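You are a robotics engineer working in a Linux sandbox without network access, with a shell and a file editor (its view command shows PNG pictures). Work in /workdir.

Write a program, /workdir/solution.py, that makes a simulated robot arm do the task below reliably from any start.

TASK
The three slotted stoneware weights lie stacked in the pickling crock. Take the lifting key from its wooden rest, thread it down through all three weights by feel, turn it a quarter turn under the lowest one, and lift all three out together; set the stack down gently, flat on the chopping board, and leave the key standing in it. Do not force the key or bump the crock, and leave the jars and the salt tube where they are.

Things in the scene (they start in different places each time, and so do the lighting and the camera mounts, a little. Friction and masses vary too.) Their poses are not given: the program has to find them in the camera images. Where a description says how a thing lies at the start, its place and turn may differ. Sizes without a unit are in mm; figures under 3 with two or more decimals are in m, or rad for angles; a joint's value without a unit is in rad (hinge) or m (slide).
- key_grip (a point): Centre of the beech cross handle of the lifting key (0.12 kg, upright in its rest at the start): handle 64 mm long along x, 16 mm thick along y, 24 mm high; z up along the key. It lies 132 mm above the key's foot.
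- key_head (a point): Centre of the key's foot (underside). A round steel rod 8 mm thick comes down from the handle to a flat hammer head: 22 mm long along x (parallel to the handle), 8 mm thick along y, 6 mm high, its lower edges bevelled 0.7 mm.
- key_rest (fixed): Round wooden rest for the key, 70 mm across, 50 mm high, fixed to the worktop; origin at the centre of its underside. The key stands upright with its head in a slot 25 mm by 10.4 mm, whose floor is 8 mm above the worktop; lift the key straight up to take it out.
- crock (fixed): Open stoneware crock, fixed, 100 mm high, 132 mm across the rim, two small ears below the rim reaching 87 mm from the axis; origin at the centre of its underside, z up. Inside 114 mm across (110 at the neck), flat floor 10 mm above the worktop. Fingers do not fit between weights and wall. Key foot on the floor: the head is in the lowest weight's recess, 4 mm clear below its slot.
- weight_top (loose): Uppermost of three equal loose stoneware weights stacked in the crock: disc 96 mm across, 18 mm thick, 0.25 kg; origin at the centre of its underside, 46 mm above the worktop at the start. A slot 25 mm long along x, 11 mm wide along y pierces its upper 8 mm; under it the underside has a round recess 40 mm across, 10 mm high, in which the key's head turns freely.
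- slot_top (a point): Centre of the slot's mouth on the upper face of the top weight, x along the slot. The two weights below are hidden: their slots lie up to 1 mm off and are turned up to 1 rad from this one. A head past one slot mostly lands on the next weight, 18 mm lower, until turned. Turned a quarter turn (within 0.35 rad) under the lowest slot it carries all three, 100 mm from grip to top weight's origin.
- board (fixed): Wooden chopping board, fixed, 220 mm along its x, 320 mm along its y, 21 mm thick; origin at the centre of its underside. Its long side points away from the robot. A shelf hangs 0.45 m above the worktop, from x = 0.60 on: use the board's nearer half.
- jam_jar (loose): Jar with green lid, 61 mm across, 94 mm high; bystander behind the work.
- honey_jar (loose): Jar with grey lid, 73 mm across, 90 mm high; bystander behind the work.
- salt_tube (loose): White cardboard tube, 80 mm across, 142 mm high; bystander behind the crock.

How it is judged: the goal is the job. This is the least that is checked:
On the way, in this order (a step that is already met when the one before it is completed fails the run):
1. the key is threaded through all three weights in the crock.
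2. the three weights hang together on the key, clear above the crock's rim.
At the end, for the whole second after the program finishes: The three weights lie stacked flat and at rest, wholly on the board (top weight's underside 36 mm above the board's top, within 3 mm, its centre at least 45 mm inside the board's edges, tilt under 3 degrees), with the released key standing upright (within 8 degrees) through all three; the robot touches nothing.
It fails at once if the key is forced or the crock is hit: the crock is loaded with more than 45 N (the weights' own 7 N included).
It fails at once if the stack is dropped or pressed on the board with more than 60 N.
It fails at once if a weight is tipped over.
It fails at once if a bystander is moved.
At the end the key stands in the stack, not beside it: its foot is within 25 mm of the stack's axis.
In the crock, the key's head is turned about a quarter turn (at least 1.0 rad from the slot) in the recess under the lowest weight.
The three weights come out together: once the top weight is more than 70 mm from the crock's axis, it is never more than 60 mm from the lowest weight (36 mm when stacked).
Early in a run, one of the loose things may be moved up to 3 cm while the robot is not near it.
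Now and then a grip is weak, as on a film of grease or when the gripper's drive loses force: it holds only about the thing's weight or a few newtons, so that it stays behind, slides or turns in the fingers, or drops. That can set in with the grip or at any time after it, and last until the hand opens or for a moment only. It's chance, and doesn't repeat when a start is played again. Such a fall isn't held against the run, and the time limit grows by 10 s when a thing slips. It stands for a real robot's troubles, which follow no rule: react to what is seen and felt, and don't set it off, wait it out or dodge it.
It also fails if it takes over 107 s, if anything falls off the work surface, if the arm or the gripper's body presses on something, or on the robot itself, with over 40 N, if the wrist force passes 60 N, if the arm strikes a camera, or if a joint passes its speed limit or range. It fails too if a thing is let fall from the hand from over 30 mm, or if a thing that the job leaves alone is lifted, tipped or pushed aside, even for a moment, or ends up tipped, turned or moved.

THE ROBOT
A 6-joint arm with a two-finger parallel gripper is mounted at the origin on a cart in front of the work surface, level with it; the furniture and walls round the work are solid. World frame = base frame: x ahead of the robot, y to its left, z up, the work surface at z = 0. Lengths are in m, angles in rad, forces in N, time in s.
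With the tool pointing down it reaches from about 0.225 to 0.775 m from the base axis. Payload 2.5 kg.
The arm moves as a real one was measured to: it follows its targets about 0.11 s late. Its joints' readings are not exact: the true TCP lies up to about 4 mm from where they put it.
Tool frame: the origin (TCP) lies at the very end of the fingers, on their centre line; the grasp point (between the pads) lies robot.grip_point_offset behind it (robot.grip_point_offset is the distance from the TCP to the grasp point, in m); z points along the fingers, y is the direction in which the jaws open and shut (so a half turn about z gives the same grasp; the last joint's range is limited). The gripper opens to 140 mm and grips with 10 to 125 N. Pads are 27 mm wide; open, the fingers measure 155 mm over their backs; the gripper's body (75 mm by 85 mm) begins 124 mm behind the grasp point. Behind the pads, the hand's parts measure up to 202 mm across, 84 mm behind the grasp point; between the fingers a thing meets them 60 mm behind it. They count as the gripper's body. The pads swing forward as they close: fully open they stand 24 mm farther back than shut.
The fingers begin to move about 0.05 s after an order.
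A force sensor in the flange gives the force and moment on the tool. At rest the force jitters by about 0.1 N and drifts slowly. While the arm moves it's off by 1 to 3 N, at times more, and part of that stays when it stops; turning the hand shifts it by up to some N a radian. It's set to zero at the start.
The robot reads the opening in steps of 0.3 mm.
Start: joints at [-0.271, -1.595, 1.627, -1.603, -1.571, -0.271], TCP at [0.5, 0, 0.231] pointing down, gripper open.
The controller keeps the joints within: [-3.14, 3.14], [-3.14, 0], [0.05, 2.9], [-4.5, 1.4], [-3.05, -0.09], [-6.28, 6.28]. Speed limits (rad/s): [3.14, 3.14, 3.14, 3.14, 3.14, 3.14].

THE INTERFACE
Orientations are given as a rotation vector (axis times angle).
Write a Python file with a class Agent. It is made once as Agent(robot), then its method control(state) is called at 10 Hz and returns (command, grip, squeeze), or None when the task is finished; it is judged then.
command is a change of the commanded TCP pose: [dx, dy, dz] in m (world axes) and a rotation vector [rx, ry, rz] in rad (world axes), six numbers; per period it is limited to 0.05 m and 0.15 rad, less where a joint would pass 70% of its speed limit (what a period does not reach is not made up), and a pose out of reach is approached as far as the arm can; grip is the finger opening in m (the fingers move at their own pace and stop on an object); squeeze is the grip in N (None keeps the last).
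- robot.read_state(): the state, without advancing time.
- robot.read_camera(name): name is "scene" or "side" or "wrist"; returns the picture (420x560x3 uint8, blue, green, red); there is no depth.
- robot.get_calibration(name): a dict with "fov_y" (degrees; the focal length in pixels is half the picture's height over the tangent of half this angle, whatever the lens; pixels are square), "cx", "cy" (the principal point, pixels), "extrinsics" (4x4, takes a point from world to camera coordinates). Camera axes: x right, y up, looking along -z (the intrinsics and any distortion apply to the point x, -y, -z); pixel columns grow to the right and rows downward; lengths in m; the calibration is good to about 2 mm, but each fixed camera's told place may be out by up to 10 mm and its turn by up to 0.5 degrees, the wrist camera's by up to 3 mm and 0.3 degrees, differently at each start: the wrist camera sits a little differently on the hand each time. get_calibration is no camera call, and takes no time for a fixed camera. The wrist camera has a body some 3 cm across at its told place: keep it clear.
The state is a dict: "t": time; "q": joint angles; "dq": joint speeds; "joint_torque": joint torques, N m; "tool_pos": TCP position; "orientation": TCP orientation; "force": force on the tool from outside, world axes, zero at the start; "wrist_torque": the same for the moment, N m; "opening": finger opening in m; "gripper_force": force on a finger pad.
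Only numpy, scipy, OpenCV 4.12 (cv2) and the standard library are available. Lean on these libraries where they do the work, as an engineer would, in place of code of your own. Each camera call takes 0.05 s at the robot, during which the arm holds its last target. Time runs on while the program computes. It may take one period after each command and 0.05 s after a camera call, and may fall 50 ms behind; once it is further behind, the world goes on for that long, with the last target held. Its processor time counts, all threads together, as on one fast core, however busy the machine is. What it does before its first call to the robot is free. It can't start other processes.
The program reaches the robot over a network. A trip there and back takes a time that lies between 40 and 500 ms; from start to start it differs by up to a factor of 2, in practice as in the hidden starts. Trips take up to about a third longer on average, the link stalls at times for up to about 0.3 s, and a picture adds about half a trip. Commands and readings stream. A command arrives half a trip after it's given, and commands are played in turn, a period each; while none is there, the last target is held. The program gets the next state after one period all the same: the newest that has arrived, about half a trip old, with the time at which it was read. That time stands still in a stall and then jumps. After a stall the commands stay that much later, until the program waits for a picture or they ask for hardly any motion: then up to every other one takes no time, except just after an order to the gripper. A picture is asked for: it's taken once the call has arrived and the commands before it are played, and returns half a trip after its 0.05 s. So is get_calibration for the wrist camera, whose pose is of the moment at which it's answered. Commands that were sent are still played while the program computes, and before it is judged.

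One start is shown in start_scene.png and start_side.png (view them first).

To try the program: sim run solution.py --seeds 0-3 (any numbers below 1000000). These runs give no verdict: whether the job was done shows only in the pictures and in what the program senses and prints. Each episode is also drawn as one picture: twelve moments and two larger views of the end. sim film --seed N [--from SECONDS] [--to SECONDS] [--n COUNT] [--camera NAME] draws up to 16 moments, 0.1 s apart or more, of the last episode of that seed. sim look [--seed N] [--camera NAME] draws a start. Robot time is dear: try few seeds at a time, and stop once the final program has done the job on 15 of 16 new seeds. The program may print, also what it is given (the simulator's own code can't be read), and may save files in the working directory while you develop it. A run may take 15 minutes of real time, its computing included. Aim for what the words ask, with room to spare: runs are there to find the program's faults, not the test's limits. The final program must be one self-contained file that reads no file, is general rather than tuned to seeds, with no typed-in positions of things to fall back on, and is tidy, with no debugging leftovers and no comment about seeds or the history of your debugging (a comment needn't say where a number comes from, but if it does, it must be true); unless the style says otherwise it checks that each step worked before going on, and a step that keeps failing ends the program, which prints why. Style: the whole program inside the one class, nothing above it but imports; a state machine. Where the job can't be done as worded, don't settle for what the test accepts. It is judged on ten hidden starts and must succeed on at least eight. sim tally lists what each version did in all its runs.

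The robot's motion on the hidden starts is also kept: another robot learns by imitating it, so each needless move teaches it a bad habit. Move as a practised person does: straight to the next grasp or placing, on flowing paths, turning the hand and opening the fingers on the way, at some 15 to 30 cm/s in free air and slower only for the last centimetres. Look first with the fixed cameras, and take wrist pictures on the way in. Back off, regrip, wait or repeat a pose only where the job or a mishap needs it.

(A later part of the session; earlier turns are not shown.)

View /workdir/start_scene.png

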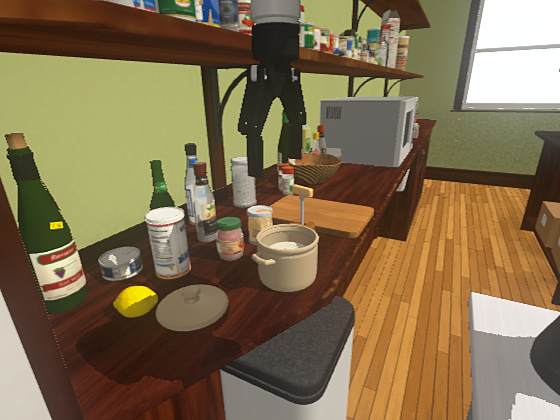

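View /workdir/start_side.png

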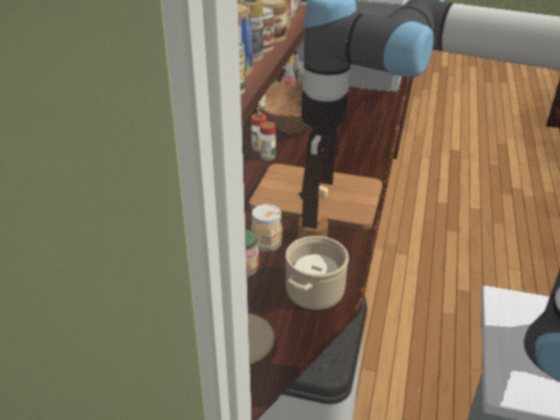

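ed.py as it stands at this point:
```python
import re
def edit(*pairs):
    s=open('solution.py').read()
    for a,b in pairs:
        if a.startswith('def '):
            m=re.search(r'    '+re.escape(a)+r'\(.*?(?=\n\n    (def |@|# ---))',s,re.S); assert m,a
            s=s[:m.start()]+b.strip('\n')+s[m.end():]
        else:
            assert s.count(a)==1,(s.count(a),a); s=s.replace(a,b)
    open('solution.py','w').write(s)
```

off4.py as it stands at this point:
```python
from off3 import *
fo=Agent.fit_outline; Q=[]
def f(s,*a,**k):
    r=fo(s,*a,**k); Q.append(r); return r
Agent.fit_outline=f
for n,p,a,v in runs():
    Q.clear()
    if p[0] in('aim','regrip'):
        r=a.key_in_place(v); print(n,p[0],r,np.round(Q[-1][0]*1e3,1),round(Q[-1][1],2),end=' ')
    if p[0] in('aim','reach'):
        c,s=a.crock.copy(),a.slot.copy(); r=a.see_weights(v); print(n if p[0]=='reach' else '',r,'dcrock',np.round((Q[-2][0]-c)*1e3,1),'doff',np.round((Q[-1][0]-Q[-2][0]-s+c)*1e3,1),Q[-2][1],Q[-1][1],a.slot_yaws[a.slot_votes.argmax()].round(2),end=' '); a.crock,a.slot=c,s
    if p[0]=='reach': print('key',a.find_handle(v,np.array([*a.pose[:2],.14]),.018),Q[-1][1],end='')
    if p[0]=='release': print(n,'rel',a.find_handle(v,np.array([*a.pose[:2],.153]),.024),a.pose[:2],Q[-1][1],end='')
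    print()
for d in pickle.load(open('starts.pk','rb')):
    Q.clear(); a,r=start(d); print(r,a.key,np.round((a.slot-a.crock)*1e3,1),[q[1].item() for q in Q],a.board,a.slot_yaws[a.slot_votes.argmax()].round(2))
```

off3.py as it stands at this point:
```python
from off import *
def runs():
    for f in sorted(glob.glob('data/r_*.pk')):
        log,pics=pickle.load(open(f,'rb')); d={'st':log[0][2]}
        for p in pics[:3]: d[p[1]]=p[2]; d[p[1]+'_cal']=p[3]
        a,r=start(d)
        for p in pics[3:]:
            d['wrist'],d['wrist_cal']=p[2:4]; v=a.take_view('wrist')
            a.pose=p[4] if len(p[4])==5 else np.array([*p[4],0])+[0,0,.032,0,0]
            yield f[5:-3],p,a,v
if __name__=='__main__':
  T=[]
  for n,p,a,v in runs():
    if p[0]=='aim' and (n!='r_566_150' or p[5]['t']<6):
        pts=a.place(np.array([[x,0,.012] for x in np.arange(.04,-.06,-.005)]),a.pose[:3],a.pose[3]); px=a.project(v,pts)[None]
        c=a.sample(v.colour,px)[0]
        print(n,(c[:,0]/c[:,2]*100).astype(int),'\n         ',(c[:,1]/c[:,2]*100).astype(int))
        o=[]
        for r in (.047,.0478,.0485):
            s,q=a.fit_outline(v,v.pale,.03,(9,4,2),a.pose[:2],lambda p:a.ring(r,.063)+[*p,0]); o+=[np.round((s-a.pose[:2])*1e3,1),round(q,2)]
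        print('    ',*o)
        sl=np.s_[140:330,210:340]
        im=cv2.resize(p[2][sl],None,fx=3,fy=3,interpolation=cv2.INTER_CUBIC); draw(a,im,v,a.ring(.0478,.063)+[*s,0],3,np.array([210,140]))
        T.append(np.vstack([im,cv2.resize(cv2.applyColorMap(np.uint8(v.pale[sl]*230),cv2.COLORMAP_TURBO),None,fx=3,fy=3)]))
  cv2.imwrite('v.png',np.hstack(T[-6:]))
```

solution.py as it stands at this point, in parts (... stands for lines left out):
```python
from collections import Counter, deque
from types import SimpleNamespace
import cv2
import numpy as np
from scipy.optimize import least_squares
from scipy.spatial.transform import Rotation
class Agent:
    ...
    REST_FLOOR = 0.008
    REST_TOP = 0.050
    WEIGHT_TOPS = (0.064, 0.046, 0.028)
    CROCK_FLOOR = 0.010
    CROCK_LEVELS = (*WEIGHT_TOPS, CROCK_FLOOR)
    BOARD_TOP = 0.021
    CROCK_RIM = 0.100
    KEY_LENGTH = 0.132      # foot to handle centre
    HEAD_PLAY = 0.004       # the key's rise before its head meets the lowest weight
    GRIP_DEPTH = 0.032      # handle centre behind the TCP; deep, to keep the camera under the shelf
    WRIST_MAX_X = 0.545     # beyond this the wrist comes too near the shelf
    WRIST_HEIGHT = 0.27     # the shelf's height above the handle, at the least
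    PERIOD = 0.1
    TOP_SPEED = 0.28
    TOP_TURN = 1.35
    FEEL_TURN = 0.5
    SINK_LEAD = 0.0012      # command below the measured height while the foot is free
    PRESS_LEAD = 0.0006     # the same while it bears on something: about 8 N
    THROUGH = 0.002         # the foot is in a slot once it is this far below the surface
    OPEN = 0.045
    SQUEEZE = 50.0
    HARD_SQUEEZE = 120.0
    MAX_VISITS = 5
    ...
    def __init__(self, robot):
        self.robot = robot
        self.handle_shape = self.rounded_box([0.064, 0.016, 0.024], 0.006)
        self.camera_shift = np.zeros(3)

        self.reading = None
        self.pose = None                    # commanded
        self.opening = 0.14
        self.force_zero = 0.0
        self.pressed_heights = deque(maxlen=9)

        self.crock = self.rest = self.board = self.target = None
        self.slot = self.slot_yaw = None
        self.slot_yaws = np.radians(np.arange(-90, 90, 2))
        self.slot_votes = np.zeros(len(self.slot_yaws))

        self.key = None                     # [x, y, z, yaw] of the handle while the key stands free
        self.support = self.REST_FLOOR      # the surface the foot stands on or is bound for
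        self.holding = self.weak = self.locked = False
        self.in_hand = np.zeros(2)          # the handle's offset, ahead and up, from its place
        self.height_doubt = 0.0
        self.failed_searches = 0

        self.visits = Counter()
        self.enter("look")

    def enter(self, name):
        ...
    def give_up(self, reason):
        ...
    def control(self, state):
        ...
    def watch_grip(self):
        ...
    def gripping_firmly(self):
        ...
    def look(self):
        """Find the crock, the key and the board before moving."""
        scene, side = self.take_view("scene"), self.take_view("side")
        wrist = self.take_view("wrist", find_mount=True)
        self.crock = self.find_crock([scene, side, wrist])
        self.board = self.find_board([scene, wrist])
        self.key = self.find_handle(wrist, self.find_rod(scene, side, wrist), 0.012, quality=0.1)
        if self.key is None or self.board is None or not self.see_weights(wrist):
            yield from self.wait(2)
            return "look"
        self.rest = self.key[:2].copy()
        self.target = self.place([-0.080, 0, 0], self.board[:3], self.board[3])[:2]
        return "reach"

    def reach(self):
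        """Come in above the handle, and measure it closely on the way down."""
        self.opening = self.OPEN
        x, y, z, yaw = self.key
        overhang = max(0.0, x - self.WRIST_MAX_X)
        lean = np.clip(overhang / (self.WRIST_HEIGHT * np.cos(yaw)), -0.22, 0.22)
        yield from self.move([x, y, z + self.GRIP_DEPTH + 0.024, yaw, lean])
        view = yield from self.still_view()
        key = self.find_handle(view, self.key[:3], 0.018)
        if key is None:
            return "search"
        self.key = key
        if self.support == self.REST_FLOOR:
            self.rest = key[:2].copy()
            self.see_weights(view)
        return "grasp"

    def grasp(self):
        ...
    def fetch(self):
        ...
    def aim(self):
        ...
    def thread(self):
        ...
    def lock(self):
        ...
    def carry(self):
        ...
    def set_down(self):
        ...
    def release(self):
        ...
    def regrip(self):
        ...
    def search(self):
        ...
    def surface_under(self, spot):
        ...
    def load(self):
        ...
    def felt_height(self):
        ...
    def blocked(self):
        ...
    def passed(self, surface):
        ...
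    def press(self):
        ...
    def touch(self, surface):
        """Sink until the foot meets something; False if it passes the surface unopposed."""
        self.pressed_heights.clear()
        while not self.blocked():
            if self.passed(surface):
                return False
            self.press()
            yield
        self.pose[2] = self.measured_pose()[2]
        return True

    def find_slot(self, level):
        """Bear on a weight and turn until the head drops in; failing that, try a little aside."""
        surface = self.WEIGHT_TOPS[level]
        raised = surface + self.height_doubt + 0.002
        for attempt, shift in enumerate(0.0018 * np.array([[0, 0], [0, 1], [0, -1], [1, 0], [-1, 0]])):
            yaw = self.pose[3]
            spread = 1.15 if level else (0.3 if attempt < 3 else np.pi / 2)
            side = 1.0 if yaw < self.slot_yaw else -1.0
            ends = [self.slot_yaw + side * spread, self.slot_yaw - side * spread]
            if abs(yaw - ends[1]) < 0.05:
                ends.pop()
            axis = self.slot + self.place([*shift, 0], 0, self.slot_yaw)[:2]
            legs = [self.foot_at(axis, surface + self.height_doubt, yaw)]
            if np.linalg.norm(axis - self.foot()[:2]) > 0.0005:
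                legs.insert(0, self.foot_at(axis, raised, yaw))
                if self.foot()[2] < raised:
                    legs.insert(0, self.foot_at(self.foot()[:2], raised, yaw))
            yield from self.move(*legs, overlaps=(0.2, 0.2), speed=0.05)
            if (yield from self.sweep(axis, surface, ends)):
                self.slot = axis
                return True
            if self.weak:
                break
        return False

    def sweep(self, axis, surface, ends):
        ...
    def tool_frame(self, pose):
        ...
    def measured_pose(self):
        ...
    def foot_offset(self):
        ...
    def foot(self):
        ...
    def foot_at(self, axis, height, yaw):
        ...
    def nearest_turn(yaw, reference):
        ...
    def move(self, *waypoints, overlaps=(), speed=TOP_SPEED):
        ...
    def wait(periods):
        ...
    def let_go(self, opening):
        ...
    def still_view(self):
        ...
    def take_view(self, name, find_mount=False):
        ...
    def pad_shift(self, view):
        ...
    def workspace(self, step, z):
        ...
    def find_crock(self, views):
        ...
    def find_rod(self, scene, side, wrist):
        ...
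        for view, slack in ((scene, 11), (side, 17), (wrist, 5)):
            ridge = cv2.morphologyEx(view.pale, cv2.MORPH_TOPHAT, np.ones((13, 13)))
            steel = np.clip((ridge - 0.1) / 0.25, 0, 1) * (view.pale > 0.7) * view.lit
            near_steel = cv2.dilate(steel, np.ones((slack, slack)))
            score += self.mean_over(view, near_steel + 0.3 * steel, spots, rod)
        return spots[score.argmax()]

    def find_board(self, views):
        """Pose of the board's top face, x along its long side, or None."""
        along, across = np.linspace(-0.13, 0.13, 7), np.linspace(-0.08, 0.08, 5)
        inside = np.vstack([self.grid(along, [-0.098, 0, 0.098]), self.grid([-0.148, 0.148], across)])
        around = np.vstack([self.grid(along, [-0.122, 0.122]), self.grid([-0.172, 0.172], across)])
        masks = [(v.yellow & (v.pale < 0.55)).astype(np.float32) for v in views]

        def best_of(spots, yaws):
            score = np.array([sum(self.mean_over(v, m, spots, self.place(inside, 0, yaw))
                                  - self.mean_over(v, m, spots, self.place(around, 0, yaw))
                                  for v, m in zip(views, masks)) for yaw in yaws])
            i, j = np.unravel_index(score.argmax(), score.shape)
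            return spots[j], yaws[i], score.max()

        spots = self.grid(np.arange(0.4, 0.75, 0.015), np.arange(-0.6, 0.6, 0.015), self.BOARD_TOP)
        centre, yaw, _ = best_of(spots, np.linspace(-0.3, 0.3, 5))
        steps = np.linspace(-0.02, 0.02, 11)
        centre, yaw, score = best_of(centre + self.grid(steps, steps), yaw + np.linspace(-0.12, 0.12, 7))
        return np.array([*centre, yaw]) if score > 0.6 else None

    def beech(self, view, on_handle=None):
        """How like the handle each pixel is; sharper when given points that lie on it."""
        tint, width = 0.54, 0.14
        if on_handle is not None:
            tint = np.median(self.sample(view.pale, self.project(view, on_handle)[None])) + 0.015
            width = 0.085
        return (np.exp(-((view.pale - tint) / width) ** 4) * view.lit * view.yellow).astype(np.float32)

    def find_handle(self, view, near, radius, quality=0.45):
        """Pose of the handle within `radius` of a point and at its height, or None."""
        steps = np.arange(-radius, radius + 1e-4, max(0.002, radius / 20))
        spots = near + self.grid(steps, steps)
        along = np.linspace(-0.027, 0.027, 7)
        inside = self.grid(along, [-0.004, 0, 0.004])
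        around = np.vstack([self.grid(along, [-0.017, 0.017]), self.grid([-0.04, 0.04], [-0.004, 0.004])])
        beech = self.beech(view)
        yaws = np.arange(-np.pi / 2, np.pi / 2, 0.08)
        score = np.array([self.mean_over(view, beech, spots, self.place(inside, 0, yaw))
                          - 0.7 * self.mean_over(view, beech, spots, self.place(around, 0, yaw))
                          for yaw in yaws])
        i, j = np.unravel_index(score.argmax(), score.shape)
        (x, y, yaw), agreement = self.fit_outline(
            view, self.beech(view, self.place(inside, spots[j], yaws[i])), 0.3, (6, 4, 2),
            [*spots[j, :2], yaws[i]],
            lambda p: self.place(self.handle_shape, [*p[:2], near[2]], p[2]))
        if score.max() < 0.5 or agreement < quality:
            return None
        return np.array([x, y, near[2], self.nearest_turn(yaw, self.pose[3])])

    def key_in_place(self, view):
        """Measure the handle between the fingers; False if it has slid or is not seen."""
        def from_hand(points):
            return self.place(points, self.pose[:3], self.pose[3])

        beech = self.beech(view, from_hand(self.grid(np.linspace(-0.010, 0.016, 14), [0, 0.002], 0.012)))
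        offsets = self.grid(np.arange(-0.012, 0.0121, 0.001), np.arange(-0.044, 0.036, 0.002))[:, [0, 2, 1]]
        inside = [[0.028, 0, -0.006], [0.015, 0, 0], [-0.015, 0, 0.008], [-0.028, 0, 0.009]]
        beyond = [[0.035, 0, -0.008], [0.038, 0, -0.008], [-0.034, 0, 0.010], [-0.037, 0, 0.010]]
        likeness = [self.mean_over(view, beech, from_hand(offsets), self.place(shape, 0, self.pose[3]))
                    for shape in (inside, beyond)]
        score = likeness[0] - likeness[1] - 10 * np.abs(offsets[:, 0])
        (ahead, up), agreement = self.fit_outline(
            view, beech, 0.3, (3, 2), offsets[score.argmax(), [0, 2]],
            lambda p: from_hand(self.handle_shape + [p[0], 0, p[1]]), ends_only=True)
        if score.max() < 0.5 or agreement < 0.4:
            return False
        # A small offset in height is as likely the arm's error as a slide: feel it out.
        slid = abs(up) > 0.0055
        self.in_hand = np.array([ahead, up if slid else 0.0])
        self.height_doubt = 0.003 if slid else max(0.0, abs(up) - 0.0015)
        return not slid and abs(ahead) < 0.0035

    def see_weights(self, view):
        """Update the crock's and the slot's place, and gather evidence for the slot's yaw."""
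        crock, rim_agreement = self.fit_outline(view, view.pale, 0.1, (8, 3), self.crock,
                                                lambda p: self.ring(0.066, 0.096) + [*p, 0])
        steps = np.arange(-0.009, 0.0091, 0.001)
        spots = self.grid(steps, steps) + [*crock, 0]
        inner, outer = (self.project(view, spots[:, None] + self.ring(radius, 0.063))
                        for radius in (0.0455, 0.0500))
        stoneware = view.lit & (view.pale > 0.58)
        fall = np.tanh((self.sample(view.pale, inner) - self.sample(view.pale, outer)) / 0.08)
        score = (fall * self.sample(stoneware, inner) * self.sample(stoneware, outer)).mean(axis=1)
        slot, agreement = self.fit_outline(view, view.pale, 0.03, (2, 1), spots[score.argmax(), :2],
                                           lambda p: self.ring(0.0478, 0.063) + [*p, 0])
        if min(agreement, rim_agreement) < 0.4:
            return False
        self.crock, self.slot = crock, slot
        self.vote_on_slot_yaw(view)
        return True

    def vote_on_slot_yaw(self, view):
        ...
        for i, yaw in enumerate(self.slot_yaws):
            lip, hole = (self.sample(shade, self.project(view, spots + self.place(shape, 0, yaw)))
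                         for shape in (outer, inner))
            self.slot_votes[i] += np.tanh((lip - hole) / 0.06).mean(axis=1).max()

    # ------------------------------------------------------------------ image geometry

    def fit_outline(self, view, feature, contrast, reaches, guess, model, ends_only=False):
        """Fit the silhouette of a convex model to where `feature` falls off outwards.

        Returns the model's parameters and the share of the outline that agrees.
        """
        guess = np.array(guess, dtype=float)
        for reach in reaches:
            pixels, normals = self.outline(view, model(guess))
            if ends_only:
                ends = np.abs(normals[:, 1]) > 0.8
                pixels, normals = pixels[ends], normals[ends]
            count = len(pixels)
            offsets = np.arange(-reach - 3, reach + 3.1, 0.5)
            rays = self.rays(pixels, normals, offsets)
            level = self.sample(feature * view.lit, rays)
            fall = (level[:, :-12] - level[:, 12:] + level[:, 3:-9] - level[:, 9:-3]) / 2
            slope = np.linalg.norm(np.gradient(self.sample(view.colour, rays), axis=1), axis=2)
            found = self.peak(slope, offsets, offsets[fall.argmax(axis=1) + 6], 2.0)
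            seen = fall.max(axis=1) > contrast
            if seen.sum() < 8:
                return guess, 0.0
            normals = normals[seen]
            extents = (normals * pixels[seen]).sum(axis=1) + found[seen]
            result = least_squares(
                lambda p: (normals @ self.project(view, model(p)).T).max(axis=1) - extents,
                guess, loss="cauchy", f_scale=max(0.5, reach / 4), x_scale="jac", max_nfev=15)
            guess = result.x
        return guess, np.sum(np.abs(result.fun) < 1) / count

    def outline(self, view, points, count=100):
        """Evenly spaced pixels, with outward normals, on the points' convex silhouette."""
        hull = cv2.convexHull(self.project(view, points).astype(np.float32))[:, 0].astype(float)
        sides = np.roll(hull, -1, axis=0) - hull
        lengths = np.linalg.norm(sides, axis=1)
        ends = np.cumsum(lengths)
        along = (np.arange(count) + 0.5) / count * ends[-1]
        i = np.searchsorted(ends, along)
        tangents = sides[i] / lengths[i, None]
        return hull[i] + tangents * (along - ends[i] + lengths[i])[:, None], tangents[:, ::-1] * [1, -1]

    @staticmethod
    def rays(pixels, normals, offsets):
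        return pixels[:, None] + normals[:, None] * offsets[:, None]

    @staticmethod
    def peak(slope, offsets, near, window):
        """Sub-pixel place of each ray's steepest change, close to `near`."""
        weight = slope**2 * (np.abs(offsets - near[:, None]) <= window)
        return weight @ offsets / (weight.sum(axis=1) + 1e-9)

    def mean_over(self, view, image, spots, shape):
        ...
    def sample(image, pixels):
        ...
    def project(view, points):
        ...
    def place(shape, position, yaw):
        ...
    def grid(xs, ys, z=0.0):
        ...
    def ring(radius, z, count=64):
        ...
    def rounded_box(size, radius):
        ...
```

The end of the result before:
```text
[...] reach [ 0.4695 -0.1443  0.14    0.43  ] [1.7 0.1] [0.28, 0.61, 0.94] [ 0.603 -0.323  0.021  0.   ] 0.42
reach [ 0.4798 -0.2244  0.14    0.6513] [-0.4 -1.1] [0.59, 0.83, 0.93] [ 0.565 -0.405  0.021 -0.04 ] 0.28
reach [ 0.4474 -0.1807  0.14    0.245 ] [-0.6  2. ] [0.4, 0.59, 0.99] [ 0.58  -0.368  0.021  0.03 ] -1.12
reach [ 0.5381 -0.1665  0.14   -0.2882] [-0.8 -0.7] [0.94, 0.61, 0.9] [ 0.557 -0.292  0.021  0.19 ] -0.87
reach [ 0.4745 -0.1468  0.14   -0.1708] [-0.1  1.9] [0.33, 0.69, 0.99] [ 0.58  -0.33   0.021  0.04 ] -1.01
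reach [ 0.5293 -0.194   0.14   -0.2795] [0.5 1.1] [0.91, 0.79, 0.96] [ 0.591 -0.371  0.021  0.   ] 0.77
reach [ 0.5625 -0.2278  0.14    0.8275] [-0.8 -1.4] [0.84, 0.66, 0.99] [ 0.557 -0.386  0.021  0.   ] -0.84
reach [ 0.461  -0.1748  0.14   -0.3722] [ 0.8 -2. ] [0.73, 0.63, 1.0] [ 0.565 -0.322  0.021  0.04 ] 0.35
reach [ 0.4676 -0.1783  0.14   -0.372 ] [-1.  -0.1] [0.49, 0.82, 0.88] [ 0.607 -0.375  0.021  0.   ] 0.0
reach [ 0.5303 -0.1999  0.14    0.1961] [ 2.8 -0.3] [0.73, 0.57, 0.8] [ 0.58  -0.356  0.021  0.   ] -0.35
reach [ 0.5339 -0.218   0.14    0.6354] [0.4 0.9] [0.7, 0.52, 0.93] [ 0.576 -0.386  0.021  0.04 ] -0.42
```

```bash
cd /workdir; cat > e4.py <<'E'
from ed import edit
edit(
('''                lambda p: (normals @ self.project(view, model(p)).T).max(axis=1) - extents,
                guess, loss="cauchy", f_scale=max(0.5, reach / 4), x_scale="jac", max_nfev=15)
            guess = result.x
''','''                lambda step: (normals @ self.project(view, model(guess + step)).T).max(axis=1) - extents,
                np.zeros_like(guess), loss="cauchy", f_scale=max(0.5, reach / 4), x_scale="jac", max_nfev=20)
            guess = guess + result.x
'''),
("self.rounded_box([0.064, 0.016, 0.024], 0.006)","self.rounded_box([0.0634, 0.016, 0.024], 0.006)   # as its outline appears"),
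("        self.vote_on_slot_yaw(view)\n        return True","        return True"),
("""            self.rest = key[:2].copy()
            self.see_weights(view)
""","""            self.rest = key[:2].copy()
            if self.see_weights(view):
                self.vote_on_slot_yaw(view)
"""),
("        self.rest = self.key[:2].copy()\n","        self.vote_on_slot_yaw(wrist)\n        self.rest = self.key[:2].copy()\n"),
('"""Update the crock\'s and the slot\'s place, and gather evidence for the slot\'s yaw."""','"""Update the places of the crock and of the top weight\'s slot; False if not seen."""'),
("def find_board",'''
    def find_board(self, views):
        """Pose of the board's top face, x along its long side, or None."""
        masks = [(v.yellow & (v.pale < 0.55)).astype(np.float32) for v in views]

        def border(margin):
            return np.vstack([self.grid(np.linspace(-0.13, 0.13, 9), [-0.11 - margin, 0.11 + margin]),
                              self.grid([-0.16 - margin, 0.16 + margin], np.linspace(-0.08, 0.08, 5))])

        def best_of(spots, yaws, margin):
            score = np.array([sum(self.mean_over(v, m, spots, self.place(border(-margin), 0, yaw))
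                                  - self.mean_over(v, m, spots, self.place(border(margin), 0, yaw))
                                  for v, m in zip(views, masks)) for yaw in yaws])
            i, j = np.unravel_index(score.argmax(), score.shape)
            return spots[j], yaws[i], score.max()

        spots = self.grid(np.arange(0.4, 0.75, 0.015), np.arange(-0.6, 0.6, 0.015), self.BOARD_TOP)
        centre, yaw, score = best_of(spots, np.linspace(-0.3, 0.3, 5), 0.030)
        for margin in (0.016, 0.008):
            steps = np.linspace(-2 * margin, 2 * margin, 11)
            centre, yaw, _ = best_of(centre + self.grid(steps, steps), yaw + 5 * steps, margin)
        return np.array([*centre, yaw]) if score > 0.7 else None
'''),
("self.find_rod(scene, side, wrist), 0.012,","self.find_rod(scene, side, wrist), 0.006,"),
("self.key[:3], 0.018)","self.key[:3], 0.024)"),
("abs(up) > 0.0055","abs(up) > 0.006"),("abs(up) - 0.0015","abs(up) - 0.0025"),
)
E
python3 e4.py; python3 off4.py; cat > t9.py <<'E'
from off3 import *
T=[]
for n,p,a,v in runs():
    if p[0]=='reach':
        k=a.find_handle(v,np.array([*a.pose[:2],.14]),.024,0)
        sl=np.s_[170:290,230:310]; b=a.beech(v,a.place(a.grid(np.linspace(-.027,.027,7),[-.004,0,.004]),k[:3],k[3]))
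        im=cv2.resize(p[2][sl],None,fx=3,fy=3,interpolation=cv2.INTER_CUBIC); draw(a,im,v,a.place(a.handle_shape,k[:3],k[3]),3,np.array([230,170]))
        T.append(np.vstack([im,cv2.resize(cv2.applyColorMap(np.uint8(b[sl]*230),cv2.COLORMAP_TURBO),None,fx=3,fy=3)]))
U=np.hstack(T[:8]); T=[]
for d in pickle.load(open('starts.pk','rb')):
    a,r=start(d); w=a.take_view('wrist'); iw=d['wrist'].copy(); draw(a,iw,w,a.place(a.grid([-.16,.16],[-.11,.11]),a.board[:3],a.board[3])); draw(a,iw,w,a.place(a.handle_shape,a.key[:3],a.key[3]))
    T.append(iw[:300,368:])
cv2.imwrite('v.png',np.vstack([U,np.hstack(T[:10]),np.hstack(T[10:])]))
E
python3 t9.py
```

View /workdir/v.png

```text
r_443_194 True dcrock [-1.   1.9] doff [-0.5 -1.3] 0.63 0.89 -1.19 key [ 0.4428 -0.1946  0.14   -0.1297] 0.46
r_443_194 aim True [0.2 0.4] 0.88  True dcrock [0.2 0.1] doff [-0.1 -0.8] 0.6 0.8 -1.19 
r_443_194 rel [ 0.5078 -0.3945  0.153   0.4277] [ 0.5083 -0.3924] 0.78
r_446_187 True dcrock [-0.5  0.8] doff [-0.3 -1.6] 0.58 0.84 -1.26 key [ 0.446  -0.187   0.14   -0.2903] 0.94
r_446_187 aim True [ 0.1 -0.2] 0.94  True dcrock [-0.6  0.3] doff [-0.4 -0.5] 0.64 0.79 -1.26 
r_446_187 rel [ 0.4739 -0.3421  0.153  -0.132 ] [ 0.4731 -0.341 ] 0.88
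r_452_195 True dcrock [-0.6  1.5] doff [-0.3 -1.1] 0.6 0.82 -0.42 key [ 0.4518 -0.195   0.14   -0.1292] 0.68
r_452_195 aim True [-0.2 -1.9] 0.94  True dcrock [-0.1  0.1] doff [ 0.2 -0.1] 0.57 0.76 -0.42 
r_452_195 regrip True [-0.2 -1.8] 0.94 
r_452_195 regrip True [0.3 0.5] 0.47 

r_478_201 False dcrock [-0.1  0.2] doff [ 0.2 -0.5] 0.16 0.28 -0.8 key [ 0.4771 -0.2001  0.14   -0.6907] 0.51
r_478_201 aim True [ 0.1 -2.6] 0.88  True dcrock [-0.2  0.1] doff [-0.4  0.3] 0.58 0.73 -0.8 
r_478_201 rel [ 0.5014 -0.3876  0.153   0.1886] [ 0.5009 -0.387 ] 0.9
r_486_172 True dcrock [-0.8 -0. ] doff [-0.2 -0.6] 0.58 0.99 0.38 key [ 0.4865 -0.1722  0.14    0.5089] 0.81
r_486_172 aim True [-0.2 -1.8] 0.76  True dcrock [-0.  -0.2] doff [0.5 0.1] 0.53 0.84 0.38 
r_486_172 rel [ 0.5115 -0.3455  0.153  -1.5911] [ 0.5111 -0.3452] 0.78
r_532_240 False dcrock [-1.4  1.6] doff [-0.4 -2.5] 0.32 0.49 -0.21 key [ 0.5324 -0.2405  0.14   -0.1559] 0.9
r_532_240 aim True [ 0.1 -0.1] 1.0  True dcrock [-0.  -0.4] doff [ 0.4 -0.9] 0.58 0.81 -0.21 
r_532_240 rel [ 0.4838 -0.4048  0.153   0.588 ] [ 0.4843 -0.4034] 0.52
r_545_149 False dcrock [-0.7  0.4] doff [ 0.  -0.8] 0.31 0.41 0.24 key [ 0.546  -0.1499  0.14   -0.1225] 0.76
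r_545_149 regrip False [ -0.7 -36.1] 1.0 
r_545_149 regrip False [ 1.1 35.1] 0.94 

r_545_149 False dcrock [-0.7  0.5] doff [-0.1 -0.8] 0.33 0.44 0.24 key [ 0.5456 -0.1499  0.14   -0.1604] 0.75
r_545_149 aim True [ 0.8 -0.7] 0.94  True dcrock [-0.1 -0.2] doff [0. 0.] 0.59 0.81 0.24 
r_545_149 rel [ 0.4993 -0.38    0.153  -0.9198] [ 0.4984 -0.3782] 0.9
r_566_150 False dcrock [ 3.7 -2.8] doff [-5.   2.2] 0.08 0.32 -0.42 key [ 0.5663 -0.1501  0.14   -0.2091] 0.95
r_566_150 aim True [ 0.2 -1.5] 0.94  True dcrock [-1.1 -0.3] doff [ 1.  -0.6] 0.56 0.6 -0.42 
r_566_150 aim True [ 0.1 -1.7] 0.89  True dcrock [-1.1 -0.3] doff [ 1.2 -0.7] 0.56 0.59 -0.42 
r_566_150 aim True [ 0.2 -1.6] 0.94  True dcrock [-1.1 -0.3] doff [ 1.  -0.6] 0.56 0.59 -0.42 
r_566_150 aim True [ 0.2 -1.5] 0.94  True dcrock [-1.1 -0.3] doff [ 1.1 -0.7] 0.57 0.6 -0.42 
r_566_150 aim True [ 0.2 -1.6] 0.94  True dcrock [-1.1 -0.3] doff [ 1.  -0.5] 0.56 0.61 -0.42 
reach [ 0.4473 -0.1886  0.14   -0.1342] [1.  0.6] [0.29, 0.62, 0.98] [ 0.5532 -0.3492  0.021   0.022 ] -1.26
reach [ 0.5668 -0.1482  0.14   -0.1549] [-1.4 -0.6] [0.66, 0.53, 0.93] [ 0.581  -0.3246  0.021   0.038 ] -0.42
reach [ 0.5469 -0.1487  0.14   -0.1182] [ 0.4 -0.9] [0.93, 0.62, 0.94] [ 0.5854 -0.3814  0.021  -0.006 ] 0.24
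reach [ 0.5338 -0.2372  0.14   -0.1671] [2.4 1.6] [0.93, 0.68, 0.98] [ 0.5628 -0.4028  0.021   0.08  ] -0.21
reach [ 0.4873 -0.1725  0.14    0.5821] [-0.1  1.6] [0.6, 0.63, 0.92] [ 0.5918 -0.3374  0.021   0.054 ] 0.38
reach [ 0.4794 -0.2005  0.14   -0.7262] [-2. -0.] [0.86, 0.72, 0.89] [ 0.5842 -0.3718  0.021   0.112 ] -0.8
reach [ 0.454  -0.1946  0.14   -0.1719] [2.1 0.4] [0.75, 0.66, 1.0] [ 0.5854 -0.3868  0.021   0.064 ] -0.42
reach [ 0.4441 -0.1955  0.14    0.0276] [ 0.3 -0.4] [0.39, 0.81, 0.95] [ 0.5842 -0.3836  0.021   0.048 ] -1.19
reach [ 0.5034 -0.2037  0.14    0.5437] [0.4 2. ] [0.66, 0.78, 1.0] [ 0.5874 -0.3664  0.021  -0.022 ] 0.98
reach [ 0.4702 -0.1433  0.14    0.4294] [1.7 0.1] [0.25, 0.61, 0.94] [ 0.594  -0.3214  0.021  -0.01  ] 0.42
reach [ 0.4798 -0.2248  0.14    0.6374] [-0.4 -1.1] [0.64, 0.83, 0.93] [ 0.5692 -0.4124  0.021   0.016 ] 0.28
reach [ 0.4486 -0.1833  0.14    0.3543] [-0.6  2. ] [0.39, 0.59, 0.99] [ 0.5832 -0.3632  0.021   0.026 ] -1.12
reach [ 0.5383 -0.1665  0.14   -0.2876] [-0.8 -0.7] [0.95, 0.61, 0.9] [ 0.5746 -0.3664  0.021   0.054 ] -0.87
reach [ 0.475  -0.1476  0.14   -0.0729] [-0.1  1.9] [0.52, 0.69, 0.99] [ 0.5874 -0.3268  0.021   0.016 ] -1.01
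reach [ 0.5293 -0.194   0.14   -0.2721] [0.5 1.1] [0.93, 0.79, 0.96] [ 0.5876 -0.3706  0.021   0.016 ] 0.77
reach [ 0.5621 -0.2284  0.14    0.8275] [-0.8 -1.4] [0.86, 0.66, 0.99] [ 0.5608 -0.3878  0.021   0.016 ] -0.84
reach [ 0.4611 -0.1748  0.14   -0.4498] [ 0.8 -2. ] [0.6, 0.63, 1.0] [ 0.5586 -0.3022  0.021   0.15  ] 0.35
reach [ 0.4525 -0.1713  0.14   -0.4448] [-1.  -0.1] [0.6, 0.82, 0.88] [ 0.6036 -0.3782  0.021  -0.016 ] 0.0
reach [ 0.5301 -0.1997  0.14    0.2066] [ 2.8 -0.3] [0.78, 0.57, 0.8] [ 0.58   -0.2958  0.021   0.188 ] -0.35
reach [ 0.5338 -0.2181  0.14    0.6319] [0.4 0.9] [0.73, 0.52, 0.93] [ 0.566 -0.298  0.021  0.198] -0.42
```

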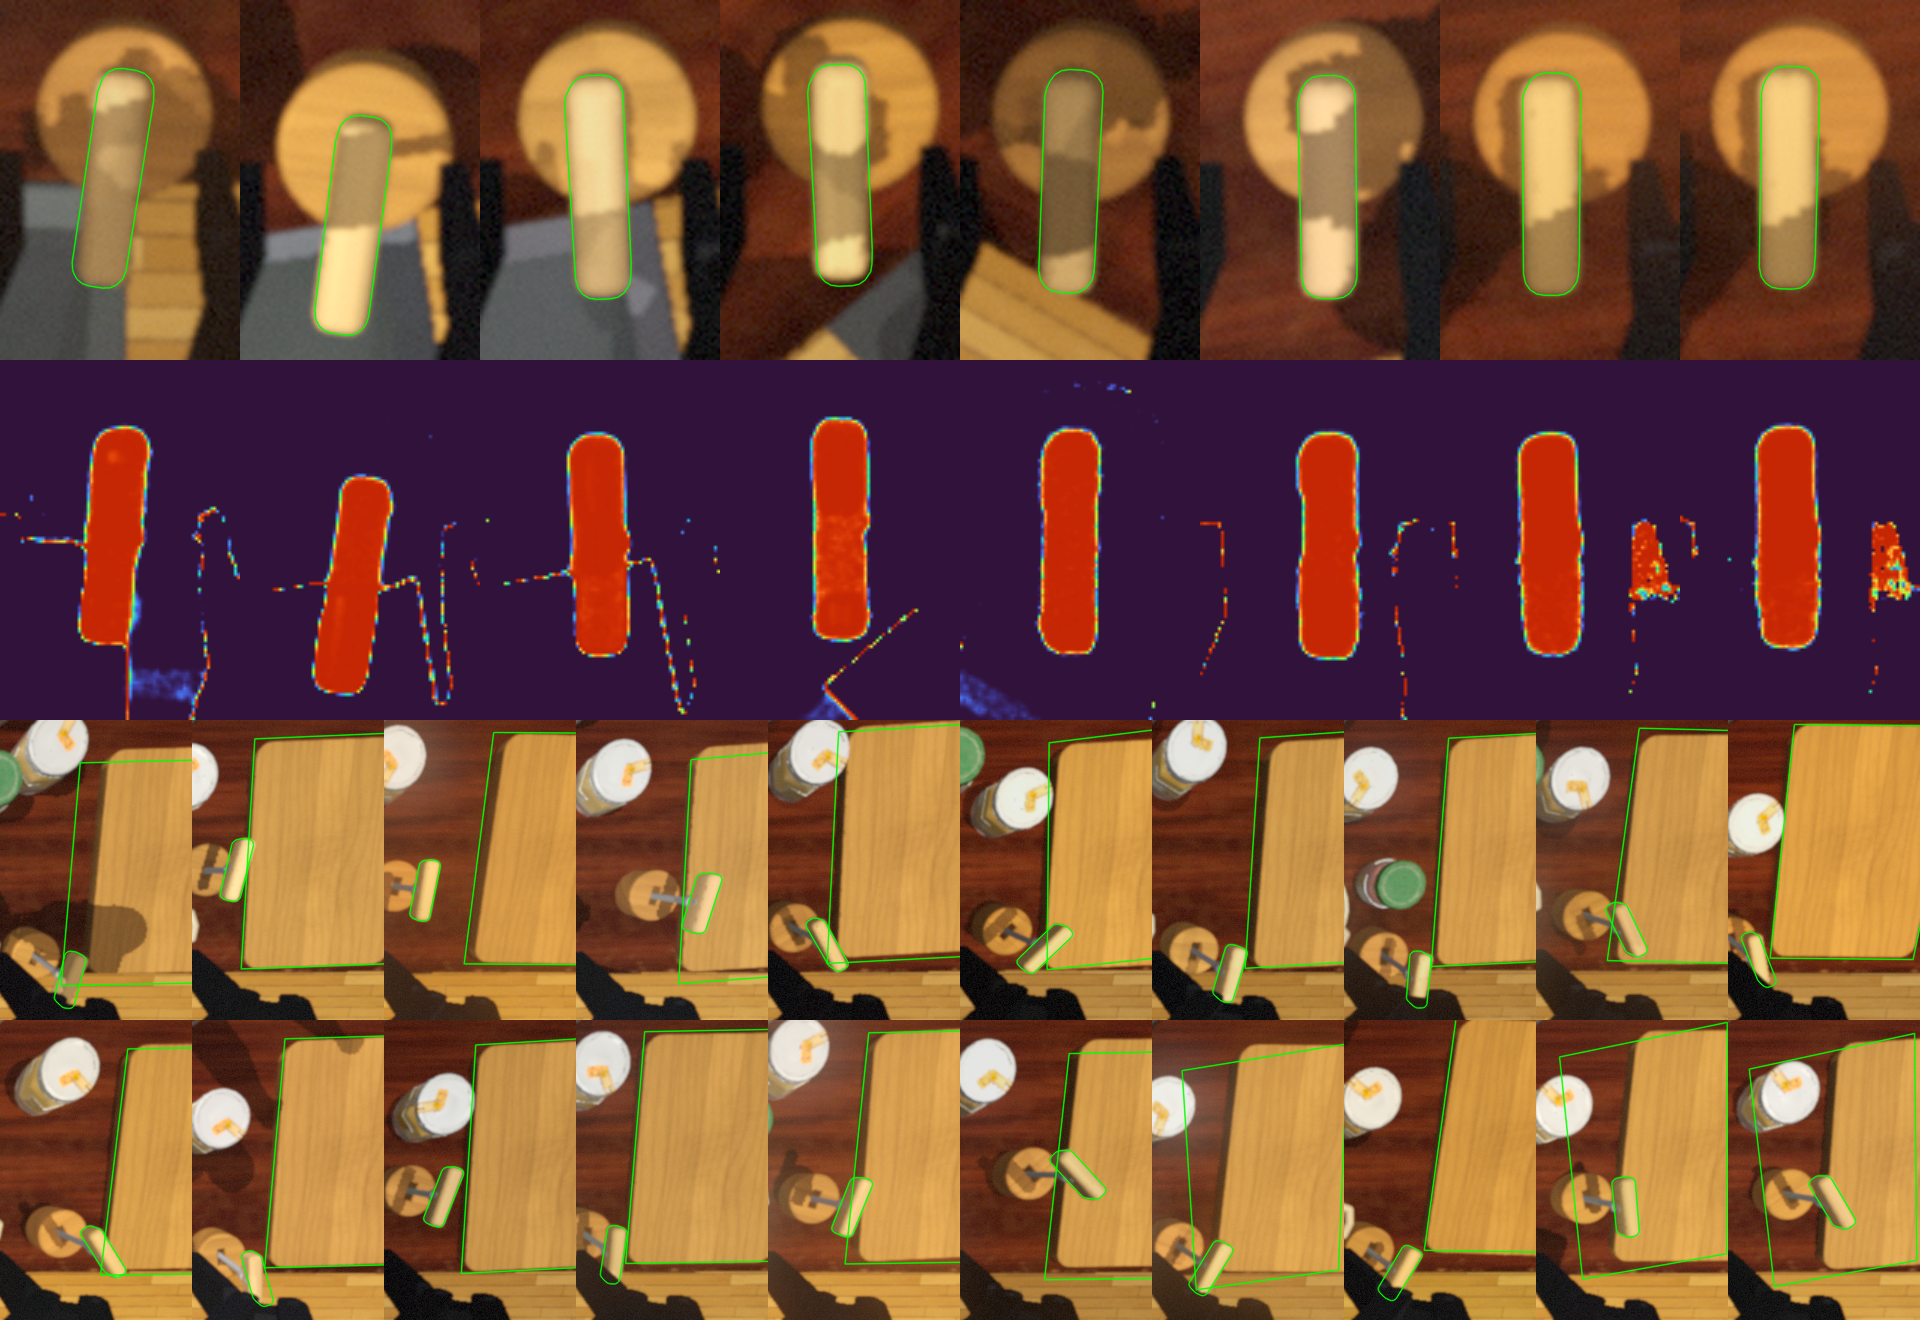

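```bash
cd /workdir; cat > e5.py <<'E'
from ed import edit
edit(
("def fit_outline",'''
    def fit_outline(self, view, feature, contrast, reaches, guess, model, ends_only=False):
        """Fit the silhouette of a convex model to where `feature` falls off outwards.

        Returns the model's parameters and the share of the outline that agrees.
        """
        guess = np.array(guess, dtype=float)
        for reach in reaches:
            blend, normals = self.outline(view, model(guess))
            if ends_only:
                ends = np.abs(normals[:, 1]) > 0.8
                blend, normals = blend[ends], normals[ends]
            pixels = blend @ self.project(view, model(guess))
            offsets = np.arange(-reach - 3, reach + 3.1, 0.5)
            rays = self.rays(pixels, normals, offsets)
            level = self.sample(feature * view.lit, rays)
            fall = (level[:, :-12] - level[:, 12:] + level[:, 3:-9] - level[:, 9:-3]) / 2
            slope = np.linalg.norm(np.gradient(self.sample(view.colour, rays), axis=1), axis=2)
            found = self.peak(slope, offsets, offsets[fall.argmax(axis=1) + 6], 2.0)
            seen = fall.max(axis=1) > contrast
            if seen.sum() < 8:
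                return guess, 0.0

            def gaps(step):
                moved = blend @ self.project(view, model(guess + step)) - pixels
                return ((moved * normals).sum(axis=1) - found)[seen]

            result = least_squares(gaps, np.zeros_like(guess), loss="soft_l1" if reach > 3 else "cauchy",
                                   f_scale=0.5, x_scale="jac", max_nfev=25)
            guess = guess + result.x
        return guess, np.sum(np.abs(result.fun) < 1) / len(seen)
'''),
("def outline",'''
    def outline(self, view, points, count=100):
        """Even samples of the points' convex silhouette: blends of the points, and outward normals."""
        pixels = self.project(view, points)
        corners = cv2.convexHull(pixels.astype(np.float32), returnPoints=False)[:, 0]
        following = np.roll(corners, -1)
        sides = pixels[following] - pixels[corners]
        lengths = np.linalg.norm(sides, axis=1)
        ends = np.cumsum(lengths)
        along = (np.arange(count) + 0.5) / count * ends[-1]
        side = np.searchsorted(ends, along)
        share = (ends[side] - along) / lengths[side]
        blend = np.zeros((count, len(points)))
        blend[np.arange(count), corners[side]] = share
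        blend[np.arange(count), following[side]] = 1 - share
        return blend, sides[side, ::-1] * [1, -1] / lengths[side, None]
'''),
("def find_board",'''
    def find_board(self, views):
        """Pose of the board's top face, x along its long side, or None."""
        def border(margin):
            return np.vstack([self.grid(np.linspace(-0.13, 0.13, 9), [-0.11 - margin, 0.11 + margin]),
                              self.grid([-0.16 - margin, 0.16 + margin], np.linspace(-0.08, 0.08, 5))])

        def edge_share(view, spots, yaw, margin):
            """Share of the border with light wood inside it and the dark worktop outside."""
            inner, outer = (spots[:, None] + self.place(border(m), 0, yaw) for m in (-margin, margin))
            edge = self.sample(view.yellow & (view.pale < 0.55), self.project(view, inner))
            for drop in (0, self.BOARD_TOP):
                edge *= self.sample(~view.yellow, self.project(view, outer - [0, 0, drop]))
            return edge.mean(axis=1)

        def best_of(spots, yaws, margin):
            score = np.array([sum(edge_share(v, spots, yaw, margin) for v in views) for yaw in yaws])
            i, j = np.unravel_index(score.argmax(), score.shape)
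            return spots[j], yaws[i], score.max()

        spots = self.grid(np.arange(0.4, 0.75, 0.015), np.arange(-0.6, 0.6, 0.015), self.BOARD_TOP)
        centre, yaw, score = best_of(spots, np.linspace(-0.3, 0.3, 5), 0.024)
        for margin in (0.012, 0.005):
            steps = np.linspace(-2 * margin, 2 * margin, 11)
            centre, yaw, _ = best_of(centre + self.grid(steps, steps), yaw + 5 * steps, margin)
        return np.array([*centre, yaw]) if score > 0.6 else None
'''),
("quality=0.45","quality=0.4"),
)
E
python3 e5.py; python3 off4.py; python3 t9.py; python3 off.py 2>/dev/null | head -3
```

View /workdir/v.png

```text
reach [ 0.4476 -0.1872  0.14   -0.2922] [ 0.4938 -0.0448] [ 0.5542 -0.3756  0.021   0.014 ] -1.26 0.41
reach [ 0.5667 -0.1486  0.14   -0.2083] [ 0.4863 -0.0479] [ 0.5762 -0.3162  0.021   0.048 ] -0.42 0.4
reach [ 0.5469 -0.1487  0.14   -0.0937] [ 0.4998 -0.013 ] [ 0.5828 -0.3852  0.021   0.004 ] 0.24 0.4
Traceback (most recent call last):
  File "/workdir/off4.py", line 11, in <module>
    c,s=a.crock.copy(),a.slot.copy(); r=a.see_weights(v); print(n if p[0]=='reach' else '',r,'dcrock',np.round((Q[-2][0]-c)*1e3,1),'doff',np.round((Q[-1][0]-Q[-2][0]-s+c)*1e3,1),Q[-2][1],Q[-1][1],a.slot_yaws[a.slot_votes.argmax()].round(2),end=' '); a.crock,a.slot=c,s
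                       ^^^^^^^^^^^
AttributeError: 'NoneType' object has no attribute 'copy'
Traceback (most recent call last):
  File "/workdir/t9.py", line 11, in <module>
    a,r=start(d); w=a.take_view('wrist'); iw=d['wrist'].copy(); draw(a,iw,w,a.place(a.grid([-.16,.16],[-.11,.11]),a.board[:3],a.board[3])); draw(a,iw,w,a.place(a.handle_shape,a.key[:3],a.key[3]))
                                                                                                                  ~~~~~~~^^^^
TypeError: 'NoneType' object is not subscriptable
```

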